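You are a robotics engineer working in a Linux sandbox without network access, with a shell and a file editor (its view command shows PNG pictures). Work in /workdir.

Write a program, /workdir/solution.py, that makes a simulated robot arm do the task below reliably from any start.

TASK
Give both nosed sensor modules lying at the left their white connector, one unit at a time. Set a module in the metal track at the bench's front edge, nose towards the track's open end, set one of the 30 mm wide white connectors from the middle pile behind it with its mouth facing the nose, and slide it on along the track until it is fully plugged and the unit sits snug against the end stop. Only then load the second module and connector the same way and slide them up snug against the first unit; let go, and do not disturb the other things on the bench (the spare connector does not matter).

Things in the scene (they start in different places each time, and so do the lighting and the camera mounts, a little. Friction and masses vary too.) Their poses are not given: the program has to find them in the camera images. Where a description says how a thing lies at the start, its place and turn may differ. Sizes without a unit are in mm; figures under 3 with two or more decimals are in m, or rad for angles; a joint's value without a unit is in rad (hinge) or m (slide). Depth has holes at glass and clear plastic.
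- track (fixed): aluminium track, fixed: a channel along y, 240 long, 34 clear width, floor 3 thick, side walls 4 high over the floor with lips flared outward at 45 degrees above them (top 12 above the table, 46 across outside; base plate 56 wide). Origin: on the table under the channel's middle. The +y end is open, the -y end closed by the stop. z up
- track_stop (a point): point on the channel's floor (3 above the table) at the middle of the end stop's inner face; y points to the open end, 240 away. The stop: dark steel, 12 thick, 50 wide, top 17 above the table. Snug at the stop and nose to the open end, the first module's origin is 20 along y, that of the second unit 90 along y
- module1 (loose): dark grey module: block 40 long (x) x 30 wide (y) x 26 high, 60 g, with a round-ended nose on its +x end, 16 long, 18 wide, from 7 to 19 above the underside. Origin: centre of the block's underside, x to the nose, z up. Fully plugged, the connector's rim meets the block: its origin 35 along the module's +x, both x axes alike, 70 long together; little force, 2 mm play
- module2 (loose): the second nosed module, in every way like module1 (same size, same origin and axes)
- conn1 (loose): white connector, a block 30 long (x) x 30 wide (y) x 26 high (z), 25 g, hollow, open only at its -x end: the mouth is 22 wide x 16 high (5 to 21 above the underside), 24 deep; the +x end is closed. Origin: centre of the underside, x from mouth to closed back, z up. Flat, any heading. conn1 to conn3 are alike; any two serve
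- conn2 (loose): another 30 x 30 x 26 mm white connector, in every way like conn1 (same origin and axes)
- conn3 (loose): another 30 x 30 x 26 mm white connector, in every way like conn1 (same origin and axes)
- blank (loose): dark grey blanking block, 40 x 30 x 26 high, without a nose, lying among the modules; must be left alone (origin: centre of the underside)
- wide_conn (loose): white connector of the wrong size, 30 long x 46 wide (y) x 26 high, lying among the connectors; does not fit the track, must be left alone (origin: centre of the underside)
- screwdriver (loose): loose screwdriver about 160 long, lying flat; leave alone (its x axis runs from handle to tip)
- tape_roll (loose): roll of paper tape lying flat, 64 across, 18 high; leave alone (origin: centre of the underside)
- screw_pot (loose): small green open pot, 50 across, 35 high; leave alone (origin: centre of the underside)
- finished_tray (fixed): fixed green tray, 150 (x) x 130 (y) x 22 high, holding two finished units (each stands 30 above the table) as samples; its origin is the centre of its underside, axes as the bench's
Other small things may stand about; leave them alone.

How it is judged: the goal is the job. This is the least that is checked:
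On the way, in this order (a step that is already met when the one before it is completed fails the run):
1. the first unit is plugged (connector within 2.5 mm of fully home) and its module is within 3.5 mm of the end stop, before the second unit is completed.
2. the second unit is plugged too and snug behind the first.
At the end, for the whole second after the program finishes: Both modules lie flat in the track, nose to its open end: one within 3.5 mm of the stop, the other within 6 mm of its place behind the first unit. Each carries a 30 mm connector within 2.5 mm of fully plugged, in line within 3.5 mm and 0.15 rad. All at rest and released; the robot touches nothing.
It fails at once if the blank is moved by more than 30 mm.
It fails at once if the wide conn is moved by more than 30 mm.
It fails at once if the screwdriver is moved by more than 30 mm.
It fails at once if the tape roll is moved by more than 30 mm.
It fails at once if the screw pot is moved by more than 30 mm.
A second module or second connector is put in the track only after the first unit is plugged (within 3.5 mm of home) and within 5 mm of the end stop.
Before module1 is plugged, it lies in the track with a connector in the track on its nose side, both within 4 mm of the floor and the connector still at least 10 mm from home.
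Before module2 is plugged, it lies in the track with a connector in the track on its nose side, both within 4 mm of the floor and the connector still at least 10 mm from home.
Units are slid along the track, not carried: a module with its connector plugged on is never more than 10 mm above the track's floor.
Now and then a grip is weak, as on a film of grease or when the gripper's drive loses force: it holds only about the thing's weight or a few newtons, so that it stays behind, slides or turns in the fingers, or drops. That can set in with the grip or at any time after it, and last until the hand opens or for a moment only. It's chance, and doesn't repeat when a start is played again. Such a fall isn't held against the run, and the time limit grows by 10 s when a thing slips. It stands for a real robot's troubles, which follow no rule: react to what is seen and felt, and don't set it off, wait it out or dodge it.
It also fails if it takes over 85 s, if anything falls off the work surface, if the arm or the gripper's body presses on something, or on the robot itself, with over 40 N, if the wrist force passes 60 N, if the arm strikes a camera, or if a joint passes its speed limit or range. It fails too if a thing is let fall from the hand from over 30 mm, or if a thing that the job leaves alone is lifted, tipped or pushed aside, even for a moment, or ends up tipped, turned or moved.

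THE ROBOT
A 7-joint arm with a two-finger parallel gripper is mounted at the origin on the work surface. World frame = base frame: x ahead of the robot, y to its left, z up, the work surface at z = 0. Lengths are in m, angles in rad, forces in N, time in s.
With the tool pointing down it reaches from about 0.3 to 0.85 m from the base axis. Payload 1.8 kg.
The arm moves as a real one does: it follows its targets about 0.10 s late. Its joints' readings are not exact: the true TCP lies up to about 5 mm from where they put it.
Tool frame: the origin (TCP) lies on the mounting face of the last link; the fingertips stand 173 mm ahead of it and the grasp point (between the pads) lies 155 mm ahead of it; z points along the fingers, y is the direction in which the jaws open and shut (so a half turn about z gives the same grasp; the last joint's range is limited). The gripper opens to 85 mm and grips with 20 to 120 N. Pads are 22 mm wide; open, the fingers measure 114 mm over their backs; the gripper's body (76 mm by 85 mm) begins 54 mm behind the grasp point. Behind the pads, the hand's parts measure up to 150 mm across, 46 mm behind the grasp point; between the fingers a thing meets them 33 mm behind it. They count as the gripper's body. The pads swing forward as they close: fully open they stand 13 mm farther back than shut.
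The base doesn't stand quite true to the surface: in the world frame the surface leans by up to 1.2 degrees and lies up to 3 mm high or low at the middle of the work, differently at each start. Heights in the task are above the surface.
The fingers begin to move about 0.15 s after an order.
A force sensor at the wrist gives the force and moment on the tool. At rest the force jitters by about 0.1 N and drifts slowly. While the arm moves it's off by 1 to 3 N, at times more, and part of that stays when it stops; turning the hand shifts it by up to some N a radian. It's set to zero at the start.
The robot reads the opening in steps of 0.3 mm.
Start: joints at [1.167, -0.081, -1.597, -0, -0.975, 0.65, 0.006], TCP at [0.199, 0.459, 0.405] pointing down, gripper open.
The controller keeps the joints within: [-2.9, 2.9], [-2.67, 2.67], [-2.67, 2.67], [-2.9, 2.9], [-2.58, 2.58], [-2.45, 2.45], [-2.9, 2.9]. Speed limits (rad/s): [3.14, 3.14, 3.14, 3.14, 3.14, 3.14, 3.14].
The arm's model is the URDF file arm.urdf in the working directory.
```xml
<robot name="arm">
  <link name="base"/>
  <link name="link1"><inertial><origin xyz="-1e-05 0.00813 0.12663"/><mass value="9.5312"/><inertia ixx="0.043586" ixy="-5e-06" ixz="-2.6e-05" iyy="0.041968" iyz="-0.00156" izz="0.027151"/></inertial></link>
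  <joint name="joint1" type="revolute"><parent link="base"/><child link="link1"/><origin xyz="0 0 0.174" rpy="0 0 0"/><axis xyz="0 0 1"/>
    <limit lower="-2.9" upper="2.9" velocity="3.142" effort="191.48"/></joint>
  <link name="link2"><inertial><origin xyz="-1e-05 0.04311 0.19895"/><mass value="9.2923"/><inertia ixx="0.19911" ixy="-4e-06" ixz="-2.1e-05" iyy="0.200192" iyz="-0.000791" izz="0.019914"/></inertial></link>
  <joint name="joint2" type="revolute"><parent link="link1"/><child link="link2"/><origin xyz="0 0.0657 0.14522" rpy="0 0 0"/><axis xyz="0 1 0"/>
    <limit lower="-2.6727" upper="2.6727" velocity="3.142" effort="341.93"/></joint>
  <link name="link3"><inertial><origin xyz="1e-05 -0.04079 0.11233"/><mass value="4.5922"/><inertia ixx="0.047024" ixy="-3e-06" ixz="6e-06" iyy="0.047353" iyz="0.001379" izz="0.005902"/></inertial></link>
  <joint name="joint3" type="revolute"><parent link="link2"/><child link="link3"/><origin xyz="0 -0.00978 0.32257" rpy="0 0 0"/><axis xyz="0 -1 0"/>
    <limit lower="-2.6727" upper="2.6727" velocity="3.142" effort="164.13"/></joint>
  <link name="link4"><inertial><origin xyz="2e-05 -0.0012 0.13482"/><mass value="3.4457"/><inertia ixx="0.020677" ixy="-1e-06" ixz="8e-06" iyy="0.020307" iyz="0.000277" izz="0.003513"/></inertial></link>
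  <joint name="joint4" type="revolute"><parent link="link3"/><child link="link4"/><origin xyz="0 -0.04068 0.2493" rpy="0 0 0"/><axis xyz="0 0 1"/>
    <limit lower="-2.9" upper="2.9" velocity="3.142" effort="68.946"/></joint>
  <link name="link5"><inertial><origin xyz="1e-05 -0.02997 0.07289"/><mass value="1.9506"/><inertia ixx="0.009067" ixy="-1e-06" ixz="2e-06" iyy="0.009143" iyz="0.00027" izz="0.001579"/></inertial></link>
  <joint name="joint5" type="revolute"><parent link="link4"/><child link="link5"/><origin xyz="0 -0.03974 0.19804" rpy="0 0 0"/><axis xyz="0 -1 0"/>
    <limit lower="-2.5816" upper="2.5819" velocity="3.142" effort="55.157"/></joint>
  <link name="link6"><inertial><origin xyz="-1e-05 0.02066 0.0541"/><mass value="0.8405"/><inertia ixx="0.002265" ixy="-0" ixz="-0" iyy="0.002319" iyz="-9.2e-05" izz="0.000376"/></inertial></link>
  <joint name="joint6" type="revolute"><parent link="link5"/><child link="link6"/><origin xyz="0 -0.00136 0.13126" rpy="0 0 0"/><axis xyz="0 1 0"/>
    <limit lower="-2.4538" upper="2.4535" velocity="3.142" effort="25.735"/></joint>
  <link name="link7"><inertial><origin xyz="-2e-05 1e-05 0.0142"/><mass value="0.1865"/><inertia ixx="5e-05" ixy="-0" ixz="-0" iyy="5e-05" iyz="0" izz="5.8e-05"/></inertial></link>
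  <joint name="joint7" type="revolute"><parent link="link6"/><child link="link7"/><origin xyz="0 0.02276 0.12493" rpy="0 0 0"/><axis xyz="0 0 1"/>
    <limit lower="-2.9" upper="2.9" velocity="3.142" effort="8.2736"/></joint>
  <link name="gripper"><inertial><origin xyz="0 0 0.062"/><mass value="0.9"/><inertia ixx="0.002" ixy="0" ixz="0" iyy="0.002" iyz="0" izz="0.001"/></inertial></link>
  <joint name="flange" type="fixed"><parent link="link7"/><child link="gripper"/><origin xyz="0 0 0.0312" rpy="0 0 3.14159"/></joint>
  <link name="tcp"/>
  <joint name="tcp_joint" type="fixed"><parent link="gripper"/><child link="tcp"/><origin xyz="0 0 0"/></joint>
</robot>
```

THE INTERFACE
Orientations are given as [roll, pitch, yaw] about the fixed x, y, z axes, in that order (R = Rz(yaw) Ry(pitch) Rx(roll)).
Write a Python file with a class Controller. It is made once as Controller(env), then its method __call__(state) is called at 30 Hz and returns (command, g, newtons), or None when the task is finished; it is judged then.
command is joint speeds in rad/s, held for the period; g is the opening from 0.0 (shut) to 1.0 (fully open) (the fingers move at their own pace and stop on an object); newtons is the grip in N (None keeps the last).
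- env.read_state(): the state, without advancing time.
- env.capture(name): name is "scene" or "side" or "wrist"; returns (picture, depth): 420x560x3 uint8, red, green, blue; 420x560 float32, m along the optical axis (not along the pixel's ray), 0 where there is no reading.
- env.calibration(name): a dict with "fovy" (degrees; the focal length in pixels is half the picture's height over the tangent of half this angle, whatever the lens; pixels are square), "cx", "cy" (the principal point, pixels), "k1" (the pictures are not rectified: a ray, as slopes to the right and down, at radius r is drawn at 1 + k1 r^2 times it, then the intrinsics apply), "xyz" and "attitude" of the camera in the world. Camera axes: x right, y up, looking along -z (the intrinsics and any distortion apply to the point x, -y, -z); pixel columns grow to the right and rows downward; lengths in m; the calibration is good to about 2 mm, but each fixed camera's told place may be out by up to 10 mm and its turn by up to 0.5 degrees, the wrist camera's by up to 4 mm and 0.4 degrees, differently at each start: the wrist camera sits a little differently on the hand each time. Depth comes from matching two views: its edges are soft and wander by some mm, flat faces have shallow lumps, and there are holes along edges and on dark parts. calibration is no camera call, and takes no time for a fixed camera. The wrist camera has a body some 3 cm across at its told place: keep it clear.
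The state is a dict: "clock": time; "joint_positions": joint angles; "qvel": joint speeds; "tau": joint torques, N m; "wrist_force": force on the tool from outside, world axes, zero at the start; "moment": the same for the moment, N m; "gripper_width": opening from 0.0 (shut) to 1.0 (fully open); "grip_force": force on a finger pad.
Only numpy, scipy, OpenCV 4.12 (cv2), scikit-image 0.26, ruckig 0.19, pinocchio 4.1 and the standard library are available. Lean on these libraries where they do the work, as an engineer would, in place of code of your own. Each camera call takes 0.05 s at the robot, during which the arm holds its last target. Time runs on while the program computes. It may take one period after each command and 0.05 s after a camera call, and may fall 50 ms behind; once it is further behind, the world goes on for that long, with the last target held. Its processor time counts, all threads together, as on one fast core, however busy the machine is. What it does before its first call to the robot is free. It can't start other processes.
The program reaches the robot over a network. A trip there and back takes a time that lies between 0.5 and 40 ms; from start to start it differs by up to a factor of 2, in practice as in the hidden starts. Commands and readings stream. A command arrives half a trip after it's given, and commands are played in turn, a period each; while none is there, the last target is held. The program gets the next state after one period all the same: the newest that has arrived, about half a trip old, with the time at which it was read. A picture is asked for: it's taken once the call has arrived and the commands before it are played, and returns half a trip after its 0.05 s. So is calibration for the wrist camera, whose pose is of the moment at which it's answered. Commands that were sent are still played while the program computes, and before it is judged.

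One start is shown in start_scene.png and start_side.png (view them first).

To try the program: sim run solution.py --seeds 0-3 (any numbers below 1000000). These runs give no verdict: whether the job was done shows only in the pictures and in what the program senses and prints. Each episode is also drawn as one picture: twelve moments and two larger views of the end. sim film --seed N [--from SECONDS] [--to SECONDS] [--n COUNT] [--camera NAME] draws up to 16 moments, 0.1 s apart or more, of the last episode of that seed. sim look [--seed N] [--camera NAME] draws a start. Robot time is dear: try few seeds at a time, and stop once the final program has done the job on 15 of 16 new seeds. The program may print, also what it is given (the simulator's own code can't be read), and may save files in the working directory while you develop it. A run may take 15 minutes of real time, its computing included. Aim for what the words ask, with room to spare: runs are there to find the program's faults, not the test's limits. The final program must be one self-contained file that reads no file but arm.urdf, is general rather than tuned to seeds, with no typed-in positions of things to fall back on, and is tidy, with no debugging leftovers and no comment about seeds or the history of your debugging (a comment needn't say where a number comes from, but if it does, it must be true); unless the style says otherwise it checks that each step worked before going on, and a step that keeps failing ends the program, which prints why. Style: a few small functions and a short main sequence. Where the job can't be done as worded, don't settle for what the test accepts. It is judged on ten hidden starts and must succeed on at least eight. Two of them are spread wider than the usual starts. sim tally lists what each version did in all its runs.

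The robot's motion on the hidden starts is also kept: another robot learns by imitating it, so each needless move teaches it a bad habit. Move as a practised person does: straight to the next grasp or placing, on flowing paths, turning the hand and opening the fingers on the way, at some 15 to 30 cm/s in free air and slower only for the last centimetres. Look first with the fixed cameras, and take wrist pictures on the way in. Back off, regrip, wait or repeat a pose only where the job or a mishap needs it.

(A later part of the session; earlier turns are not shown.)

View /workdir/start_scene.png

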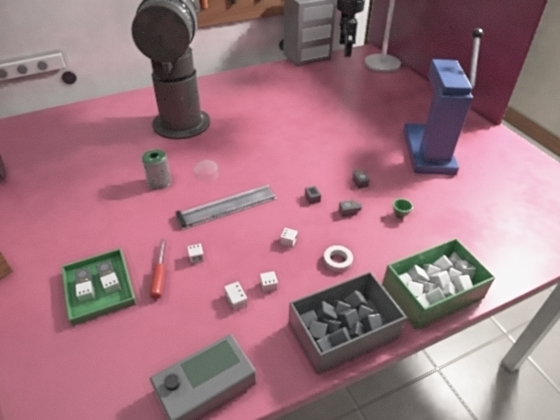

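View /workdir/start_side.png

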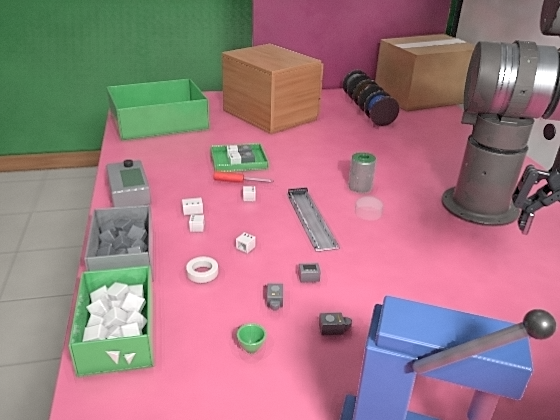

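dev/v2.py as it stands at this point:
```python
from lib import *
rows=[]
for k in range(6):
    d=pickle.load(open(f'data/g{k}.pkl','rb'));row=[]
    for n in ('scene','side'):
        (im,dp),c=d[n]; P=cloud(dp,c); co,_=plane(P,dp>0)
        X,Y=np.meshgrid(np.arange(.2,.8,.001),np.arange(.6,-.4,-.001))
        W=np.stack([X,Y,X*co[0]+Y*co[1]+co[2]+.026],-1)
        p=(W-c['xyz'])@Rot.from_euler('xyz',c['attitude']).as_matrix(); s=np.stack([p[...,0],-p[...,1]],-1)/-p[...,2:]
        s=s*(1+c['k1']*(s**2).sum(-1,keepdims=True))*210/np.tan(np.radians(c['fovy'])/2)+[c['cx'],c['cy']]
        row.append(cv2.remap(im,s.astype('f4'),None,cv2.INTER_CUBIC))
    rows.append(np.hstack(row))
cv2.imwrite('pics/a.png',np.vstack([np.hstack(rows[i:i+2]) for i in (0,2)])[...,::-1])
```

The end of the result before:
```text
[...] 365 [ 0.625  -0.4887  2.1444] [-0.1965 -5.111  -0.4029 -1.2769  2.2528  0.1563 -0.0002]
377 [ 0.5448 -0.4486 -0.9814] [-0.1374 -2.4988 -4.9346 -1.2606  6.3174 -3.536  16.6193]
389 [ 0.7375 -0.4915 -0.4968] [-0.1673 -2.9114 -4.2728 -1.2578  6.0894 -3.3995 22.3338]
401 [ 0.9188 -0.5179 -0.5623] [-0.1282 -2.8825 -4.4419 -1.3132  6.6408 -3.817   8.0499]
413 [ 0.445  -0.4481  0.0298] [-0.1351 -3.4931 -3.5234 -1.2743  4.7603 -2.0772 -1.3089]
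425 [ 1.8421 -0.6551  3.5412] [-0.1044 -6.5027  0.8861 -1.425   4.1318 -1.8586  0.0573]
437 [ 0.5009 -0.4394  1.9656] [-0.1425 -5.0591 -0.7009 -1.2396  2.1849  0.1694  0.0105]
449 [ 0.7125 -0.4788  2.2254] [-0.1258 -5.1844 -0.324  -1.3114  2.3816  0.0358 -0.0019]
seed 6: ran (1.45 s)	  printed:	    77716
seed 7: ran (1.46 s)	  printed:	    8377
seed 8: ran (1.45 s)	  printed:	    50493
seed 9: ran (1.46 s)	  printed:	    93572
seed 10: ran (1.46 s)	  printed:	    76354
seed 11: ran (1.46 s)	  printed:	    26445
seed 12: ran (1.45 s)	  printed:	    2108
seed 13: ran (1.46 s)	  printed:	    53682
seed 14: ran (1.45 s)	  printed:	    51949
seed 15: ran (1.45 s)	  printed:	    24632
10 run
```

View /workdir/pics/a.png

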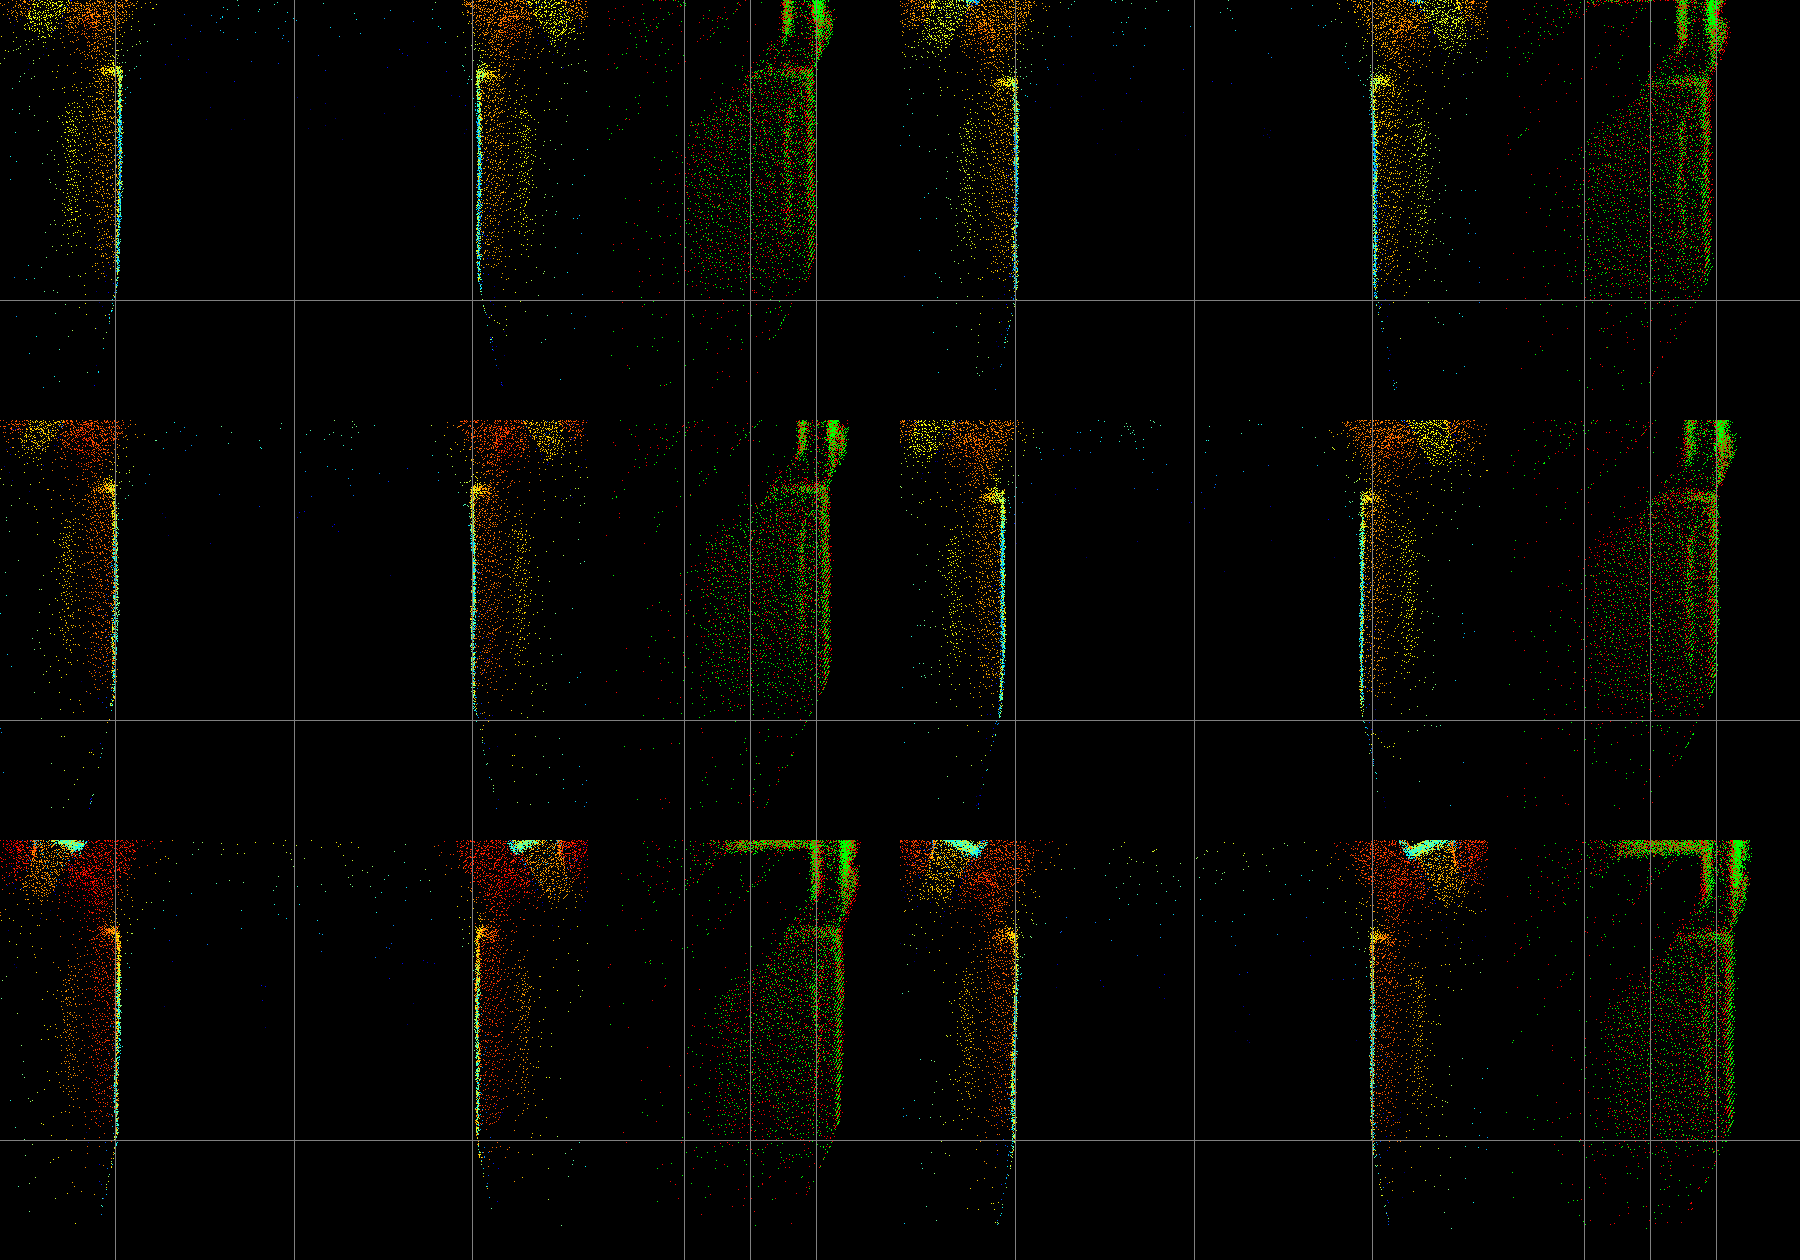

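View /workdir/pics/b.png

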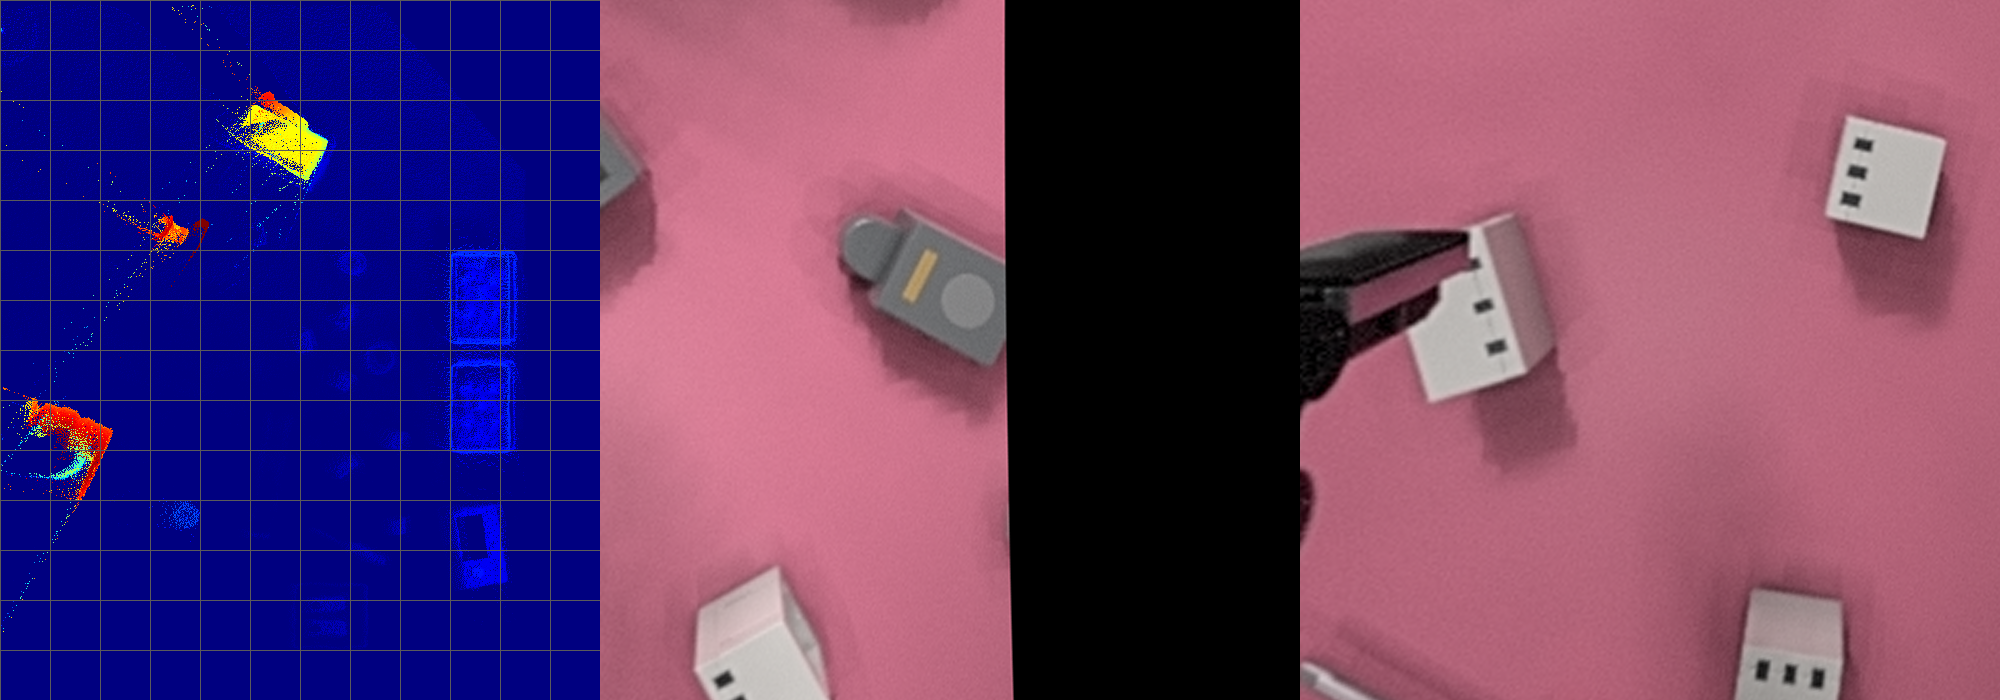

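```bash
cd /workdir; cat > dev/p1.py <<'E'
"""Plug a white connector onto each of two sensor modules in the track.

The fixed cameras give the plan, a wrist picture on each way in gives the last millimetres, and the
wrist force, the jaw opening and a wrist picture on the way out tell whether a step worked.

Poses are in the bench frame: the base frame levelled to the work surface. A hand pose is
(x, y, z, yaw) of the point between the fingertips; yaw is the side on which the camera sits.
"""
from dataclasses import dataclass, replace

import cv2
import numpy as np
import pinocchio as pin
import ruckig
from scipy import ndimage

cv2.setNumThreads(1)

# The robot.
PERIOD = 1 / 30
EXPOSURE = 0.05            # how long a camera call takes
START = np.array([1.167, -0.081, -1.597, 0, -0.975, 0.65, 0.006])
STROKE = 0.085
TIP = 0.1723               # flange to fingertips, with a part in the jaws
PAD_FRONT = 0.011          # a pad's edge on the camera's side
PAD_HEEL = 0.1225          # flange to the pads' rear ends, jaws fully open
MAX_TWIST = 2.7            # how far the hand may turn away from the arm's plane

# The parts and the track.
SIZE = {"module": (0.040, 0.030), "blank": (0.040, 0.030),
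        "connector": (0.030, 0.030), "wide connector": (0.030, 0.046)}
HEIGHT, WIDTH, NOSE, UNIT = 0.026, 0.030, 0.016, 0.070
TRACK_LENGTH, FLOOR, LIP_HEIGHT, LIP_OFFSET = 0.240, 0.003, 0.012, 0.022
STOP_HEIGHT, STOP_THICKNESS = 0.017, 0.012

# The way of working.
BITE = 0.013               # how far the fingertips reach down a part's sides; clears the lips
HOVER = 0.090              # fingertip height with an empty hand
CARRY = 0.060              # fingertip height with a part
AJAR = 0.043               # jaw opening around a part
GRIP = 40.0
FIRST_GAP, GAP = 0.020, 0.007   # room left before the stop, and between parts, on setting down
TOUCH_FORCE, HOME_FORCE, JAM_FORCE = 5.0, 12.0, 20.0
TRIES = 4


class Failure(Exception):
    """The job cannot go on."""


def wrap(angle):
    return (angle + np.pi) % (2 * np.pi) - np.pi


def turn(yaw):
    return np.array([[np.cos(yaw), -np.sin(yaw)], [np.sin(yaw), np.cos(yaw)]])


def box(length, width, x=0.0, y=0.0):
    return np.array([[1, 1], [-1, 1], [-1, -1], [1, -1]]) * [length / 2, width / 2] + [x, y]


def disc(radius, x):
    angles = np.arange(16) * np.pi / 8
    return np.c_[x + radius * np.cos(angles), radius * np.sin(angles)]


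def fit_plane(points, tolerances):
    """(a, b, c) of z = a x + b y + c, refitted to the points within each tolerance in turn."""
    rows, z = np.c_[points[:, :2], np.ones(len(points))], points[:, 2]
    plane = np.array([0, 0, np.median(z)])
    for tolerance in tolerances:
        near = abs(rows @ plane - z) < tolerance
        plane = np.linalg.lstsq(rows[near], z[near], rcond=None)[0]
    return plane


@dataclass(eq=False)
class Thing:
    """A part (z: its top face) or the track (xy: the stop's face; yaw: to the open end; z: floor)."""
    kind: str
    xy: np.ndarray
    yaw: float
    z: float

    def local(self, xy):
        return (xy - self.xy) @ turn(self.yaw)

    def at(self, along, across=0.0):
        return self.xy + turn(self.yaw) @ [along, across]


# ---------------------------------------------------------------- pictures

class Lens:
    """A camera's intrinsics."""

    def __init__(self, calibration, shape=(420, 560)):
        self.focal = shape[0] / 2 / np.tan(np.radians(calibration["fovy"]) / 2)
        self.centre = np.array([calibration["cx"], calibration["cy"]])
        self.k1 = calibration["k1"]
        drawn = slope = (np.dstack(np.indices(shape)[::-1]) - self.centre) / self.focal
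        for _ in range(4):
            slope = drawn / (1 + self.k1 * (slope[..., :1] ** 2 + slope[..., 1:] ** 2))
        self.rays = np.dstack([slope * [1, -1], -np.ones(shape)]).astype(np.float32)

    def points(self, depth, pose):
        """Each pixel's point in the frame in which the camera has this pose; NaN in the holes."""
        seen = self.rays * np.where(depth > 0, depth, np.float32("nan"))[..., None]
        return cv2.transform(seen, pose.homogeneous[:3])

    def pixels(self, points, pose):
        seen = (points - pose.translation) @ pose.rotation
        slope = seen[..., :2] * [1, -1] / -seen[..., 2:]
        return slope * (1 + self.k1 * (slope ** 2).sum(-1, keepdims=True)) * self.focal + self.centre


def told_pose(calibration):
    return pin.SE3(pin.rpy.rpyToMatrix(*calibration["attitude"]), np.array(calibration["xyz"]))


class View:
    """A picture, with each pixel's place and its height above the surface seen in it."""

    def __init__(self, lens, shot, pose):
        self.lens, self.pose = lens, pose
        self.picture, depth = shot
        self.points = lens.points(depth, pose)
        self.xy = self.points[..., :2]
        sample = self.points[::5, ::5].reshape(-1, 3)
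        sample = sample[(abs(sample[:, 2]) < 0.04) & (np.hypot(*sample[:, :2].T) < 0.85) & (sample[:, 0] > 0.1)]
        self.plane = fit_plane(sample, (0.015, 0.006, 0.003, 0.002))
        self.height = cv2.transform(self.points, np.array([[*-self.plane[:2], 1, -self.plane[2]]]))

    def surface(self, xy):
        return xy @ self.plane[:2] + self.plane[2]

    def colours(self, xy, height):
        """The colours at a grid of places that lie this high above the surface."""
        pixels = self.lens.pixels(np.dstack([xy, self.surface(xy) + height]), self.pose)
        return cv2.remap(self.picture, pixels.astype(np.float32), None, cv2.INTER_LINEAR).astype(np.float32) + 1


def grid(half_cells, cell):
    """Places about the origin, laid out like a picture with x to the right and y down."""
    return (np.dstack(np.indices((2 * half_cells + 1,) * 2)[::-1]) - half_cells) * cell


def paint(shapes, half_cells, cell):
    """Draw (outline, value) pairs on such a grid, as softly as a fixed camera sees them."""
    fine = 3
    size = 2 * half_cells + 1
    canvas = np.zeros((fine * size, fine * size, np.size(shapes[0][1])), np.float32)
    for outline, value in shapes:
        corners = ((outline / cell + half_cells) * fine + 1).round().astype(np.int32)
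        cv2.fillConvexPoly(canvas, cv2.convexHull(corners), value)
    return cv2.GaussianBlur(cv2.resize(canvas, (size, size), interpolation=cv2.INTER_AREA), (0, 0), 1.0)


def match(image, template):
    """How much of the image the template explains at its best place, and that place in cells."""
    scores = 2 * cv2.matchTemplate(image, template, cv2.TM_CCORR) - (template ** 2).sum()
    _, best, _, place = cv2.minMaxLoc(scores)
    return best, np.array(place) - (np.array(scores.shape[::-1]) - 1) / 2


# ---------------------------------------------------------------- the survey with the fixed cameras

HEADINGS = np.radians(np.arange(0, 360, 12))
# Markings on the top faces, as (outline, (greyness, relative brightness, yellowness)).
MARKS = {"module": [(disc(0.008, -0.005), (1, 0.5, 0)), (box(0.004, 0.016, 0.011), (1, 0.6, 1.5))],
         "blank": [(box(0.024, 0.018), (1, -0.7, 0))],
         "connector": [(box(0.005, 0.0035, 0.0085, y), (1, -1.5, 0)) for y in (-0.008, 0, 0.008)],
         "wide connector": [(box(0.005, 0.0035, 0.0085, y), (1, -1.5, 0)) for y in (-0.013, 0, 0.013)]}


def height_map(view, centre, half_cells, cell):
    """Mean height per grid cell, gaps filled from the nearest cell."""
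    size = 2 * half_cells + 1
    known = view.height < 0.06
    cells = np.round((view.xy[known] - centre) / cell).astype(int) + half_cells
    inside = ((cells >= 0) & (cells < size)).all(1)
    index = cells[inside] @ [1, size]
    total, count = (np.bincount(index, weights, size * size).reshape(size, size)
                    for weights in (view.height[known][inside], None))
    distance, nearest = ndimage.distance_transform_edt(count == 0, return_indices=True)
    return np.where(distance * cell < 0.03, (total / np.maximum(count, 1))[tuple(nearest)], 0.06).astype(np.float32)


def find_track(heights, centre, cell):
    """Match the track's relief against the height map."""
    relief = [(box(TRACK_LENGTH, 0.056), FLOOR),
              *[(box(TRACK_LENGTH, 0.006, 0, side * LIP_OFFSET), 0.010) for side in (-1, 1)],
              (box(STOP_THICKNESS, 0.050, -(TRACK_LENGTH + STOP_THICKNESS) / 2), STOP_HEIGHT)]
    low = np.where(ndimage.maximum_filter(heights, 5) > 0.019, -0.002, heights).astype(np.float32)

    def fit(yaw):
        score, place = match(low, paint([(o @ turn(yaw).T, h) for o, h in relief], round(0.14 / cell), cell))
        return score, yaw, place

    score, yaw, _ = max(map(fit, np.radians(np.arange(0, 360, 5))), key=lambda f: f[0])
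    score, yaw, place = max(map(fit, yaw + np.radians(np.arange(-4, 4.1, 0.5))), key=lambda f: f[0])
    if score <= 0:
        raise Failure("the track is not to be seen")
    return Thing("track", centre + place * cell - turn(yaw)[:, 0] * TRACK_LENGTH / 2, yaw, FLOOR)


def find_bumps(heights, centre, cell):
    """Middles of the free-standing things that have about a part's size."""
    places = centre + grid(len(heights) // 2, cell)
    labels, _ = ndimage.label(heights > 0.020)
    for label, window in enumerate(ndimage.find_objects(labels), 1):
        own = labels[window] == label
        if 0.0003 < own.sum() * cell ** 2 < 0.003 and np.percentile(heights[window][own], 80) < 0.032:
            middle = places[window][own].mean(0)
            ring = abs(np.linalg.norm(places - middle, axis=2) - 0.04) < 0.005
            if 0.28 < np.linalg.norm(middle) < 0.85 and np.median(heights[ring]) < 0.008:
                yield middle


def sketch(kind, yaw, lean, cell):
    """How a part looks in the plane of its top; its foot is displaced by lean, towards the camera."""
    def solid(outline, bottom, top):
        return np.vstack([outline @ turn(yaw).T + lean * (1 - z / HEIGHT) for z in (bottom, top)]), (1, 0, 0)

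    shapes = [solid(box(*SIZE[kind]), 0, HEIGHT)]
    if kind == "module":
        shapes.append(solid(np.vstack([disc(0.009, 0.027), box(0.002, 0.018, 0.02)]), 0.007, 0.019))
    return paint(shapes + [(o @ turn(yaw).T, value) for o, value in MARKS[kind]], 28, cell)


def rate_bump(view, middle, cell=0.002):
    """{(kind, yaw): (score, place)} for every way to explain a bump's looks; empty if it is coloured."""
    colours = view.colours(middle + grid(32, cell), HEIGHT)
    brightness = colours.mean(2)
    tint = colours / brightness[..., None] - 1
    bench_tint, top = np.median(tint, (0, 1)), np.s_[27:38, 27:38]
    if np.linalg.norm(np.median(tint[top], (0, 1))) > 0.2:
        return {}
    greyness = np.clip(1 - tint @ bench_tint / (bench_tint @ bench_tint + 1e-3), 0, 1)
    shade = 2 * (brightness / np.percentile(brightness[top], 65) - 1)
    image = np.dstack([greyness, shade, 4 * (tint[..., 1] - tint[..., 2])]).astype(np.float32)
    lean = (view.pose.translation[:2] - middle) * HEIGHT / view.pose.translation[2]
    ratings = {}
    for kind in SIZE:
        for yaw in HEADINGS:
            score, place = match(image, sketch(kind, yaw, lean, cell))
            ratings[kind, yaw] = score, middle + place * cell
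    return ratings


def survey(views, centre=np.array([0.5, 0.0]), cell=0.004):
    """The track and the parts, placed as the first view has them and recognised from all views."""
    maps = [height_map(view, centre, 150, cell) for view in views]
    groups = []
    for view, heights in zip(views, maps):
        for middle in find_bumps(heights, centre, cell):
            group = next((g for g in groups if np.linalg.norm(g[0] - middle) < 0.035), None)
            ratings = rate_bump(view, middle)
            if ratings and group:
                group[1].append(ratings)
            elif ratings:
                groups.append((middle, [ratings]))
    parts = []
    for _, ratings in groups:
        kind, yaw = max(ratings[0], key=lambda key: sum(r[key][0] for r in ratings))
        parts.append(Thing(kind, ratings[0][kind, yaw][1], yaw, HEIGHT))
    return find_track(maps[0], centre, cell), parts


E
cat > dev/t1.py <<'E'
import sys,glob,pickle,time; sys.path.insert(0,'dev')
from p1 import *
np.set_printoptions(precision=3,suppress=True,linewidth=170)
tiles=[];big=[]
for f in sorted(glob.glob('data/g*.pkl')):
    d=pickle.load(open(f,'rb'))
    V=[View(Lens(d[n][1]),d[n][0],told_pose(d[n][1])) for n in('scene','side')]
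    t=time.process_time(); tr,parts=survey(V); t=time.process_time()-t
    parts.sort(key=lambda p:p.kind)
    D=[np.linalg.norm(a.xy-b.xy) for a in parts for b in parts if a is not b]
    print(f,round(t,2),tr.xy,round(tr.yaw,2),[p.kind[0] for p in parts],round(min(D),3),max(p.xy[1] for p in parts).round(2))
    row=[]
    for p in parts[:8]:
        g=grid(45,.001)@turn(p.yaw).T
        a=V[0].colours(p.xy+g,HEIGHT); 
        hm=height_map(V[1],np.array([.5,0]),150,.004); bs=list(find_bumps(hm,np.array([.5,0]),.004)); m=min(bs,key=lambda b:np.linalg.norm(b-p.xy))
        b=V[1].colours(m+g,HEIGHT)*(np.linalg.norm(m-p.xy)<.035)
        a=np.hstack([a,b]).clip(0,255).astype('u1'); cv2.putText(a,p.kind[0],(2,12),0,.5,(255,255,0)); row.append(a)
    row+= [row[0]*0]*(8-len(row))
    row.append(V[0].colours(tr.at(.12)+grid(150,.002)[127:173,60:240]@turn(tr.yaw).T,.008).clip(0,255).astype('u1').repeat(2,0).repeat(2,1)[:91])
    row[-1][45,::4]=255; row[-1][:,60]=255
    tiles.append(np.hstack(row))
cv2.imwrite('pics/a.png',np.vstack(tiles)[...,::-1])
E
OMP_NUM_THREADS=1 python dev/t1.py
```

View /workdir/pics/a.png

```text
data/g0.pkl 17.01 [ 0.388 -0.222] 1.37 ['c', 'c', 'c', 'c', 'c', 'c', 'w', 'w'] 0.078 0.28
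data/g1.pkl 17.35 [ 0.412 -0.166] 1.37 ['b', 'c', 'c', 'c', 'c', 'c', 'c', 'w', 'w'] 0.097 0.44
data/g2.pkl 17.1 [ 0.41  -0.244] 1.59 ['c', 'c', 'c', 'c', 'c', 'c', 'w'] 0.067 0.29
data/g2108.pkl 14.49 [ 0.47  -0.199] 1.42 ['c', 'c', 'c', 'c', 'c', 'c', 'w'] 0.103 0.32
data/g24632.pkl 15.72 [ 0.464 -0.118] 1.37 ['c', 'c', 'c', 'c', 'c', 'c', 'c'] 0.089 0.32
data/g26445.pkl 15.04 [ 0.428 -0.194] 1.37 ['c', 'c', 'c', 'c', 'c', 'c', 'w', 'w'] 0.081 0.31
data/g3.pkl 14.58 [ 0.494 -0.102] 1.75 ['c', 'c', 'c', 'c', 'c', 'c', 'w'] 0.084 0.3
data/g4.pkl 13.53 [ 0.424 -0.103] 1.47 ['c', 'c', 'c', 'c', 'c', 'c', 'w'] 0.091 0.43
data/g5.pkl 14.66 [ 0.418 -0.178] 1.39 ['c', 'c', 'c', 'c', 'c', 'c', 'm', 'w'] 0.122 0.42
data/g50493.pkl 13.0 [ 0.628 -0.386] 3.12 ['c', 'c', 'c', 'c', 'c', 'c', 'c'] 0.096 0.3
data/g51949.pkl 13.09 [ 0.62  -0.373] 3.2 ['c', 'c', 'c', 'c', 'c', 'c', 'm', 'w'] 0.109 0.45
data/g53682.pkl 13.99 [ 0.443 -0.167] 1.47 ['c', 'c', 'c', 'c', 'c', 'c', 'w'] 0.089 0.32
data/g76354.pkl 14.31 [ 0.422 -0.139] 1.42 ['c', 'c', 'c', 'c', 'c', 'c', 'm', 'm', 'w'] 0.04 0.36
data/g77716.pkl 15.06 [ 0.449 -0.18 ] 1.51 ['c', 'c', 'c', 'c', 'c', 'c', 'm', 'w'] 0.071 0.41
data/g8377.pkl 15.0 [ 0.454 -0.103] 1.46 ['c', 'c', 'c', 'c', 'c', 'c', 'c', 'w', 'w'] 0.088 0.39
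data/g93572.pkl 14.13 [ 0.428 -0.183] 1.67 ['c', 'c', 'c', 'c', 'c', 'c', 'w'] 0.079 0.35
```

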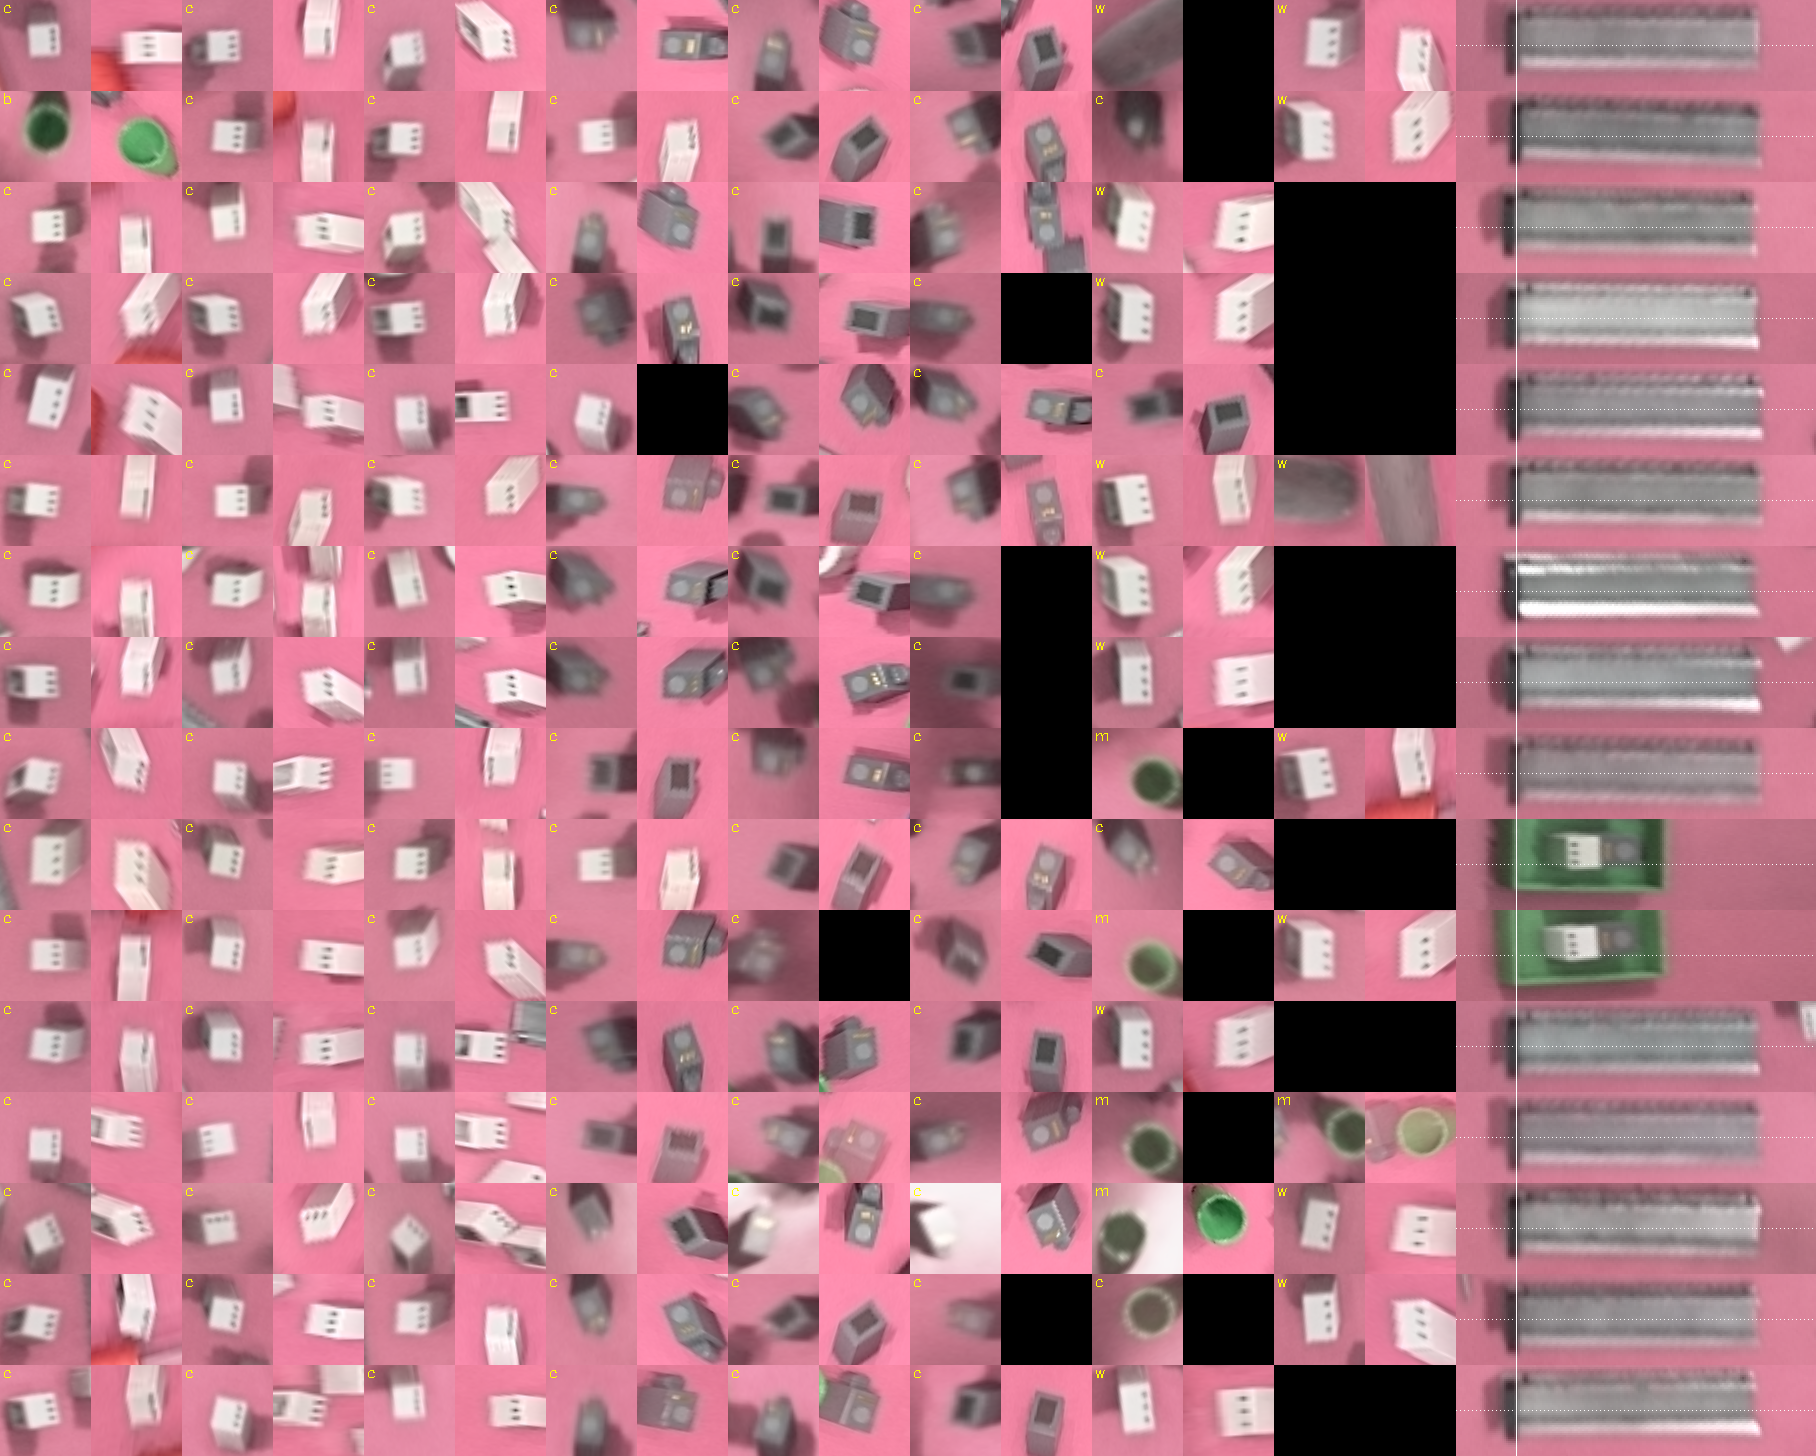

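```bash
cd /workdir; cat > dev/t2.py <<'E'
import sys,glob,pickle,time,cProfile; sys.path.insert(0,'dev')
from p1 import *
d=pickle.load(open('data/g0.pkl','rb'))
cProfile.run("V=[View(Lens(d[n][1]),d[n][0],told_pose(d[n][1])) for n in('scene','side')];survey(V)",sort='tottime')
E
OMP_NUM_THREADS=1 python dev/t2.py | head -20
```

```text
         143936 function calls in 17.124 seconds

   Ordered by: internal time

   ncalls  tottime  percall  cumtime  percall filename:lineno(function)
     1889   15.435    0.008   15.435    0.008 {matchTemplate}
     1889    0.166    0.000   15.735    0.008 p1.py:160(match)
        2    0.137    0.069    0.275    0.137 p1.py:98(__init__)
     1889    0.135    0.000    0.135    0.000 {resize}
       59    0.127    0.002    0.128    0.002 _shape_base_impl.py:676(dstack)
     2484    0.104    0.000    0.104    0.000 {method 'reduce' of 'numpy.ufunc' objects}
     1889    0.098    0.000    0.098    0.000 {GaussianBlur}
     1889    0.084    0.000    0.542    0.000 p1.py:149(paint)
     1892    0.081    0.000    0.081    0.000 {built-in method numpy.zeros}
     2250    0.079    0.000    0.190    0.000 p1.py:223(solid)
     8907    0.066    0.000    0.078    0.000 p1.py:55(turn)
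     1889    0.052    0.000    0.052    0.000 {minMaxLoc}
     1889    0.045    0.000    0.049    0.000 fromnumeric.py:3566(size)
     6656    0.041    0.000    0.041    0.000 {fillConvexPoly}
     1800    0.037    0.000    0.856    0.000 p1.py:221(sketch)
```

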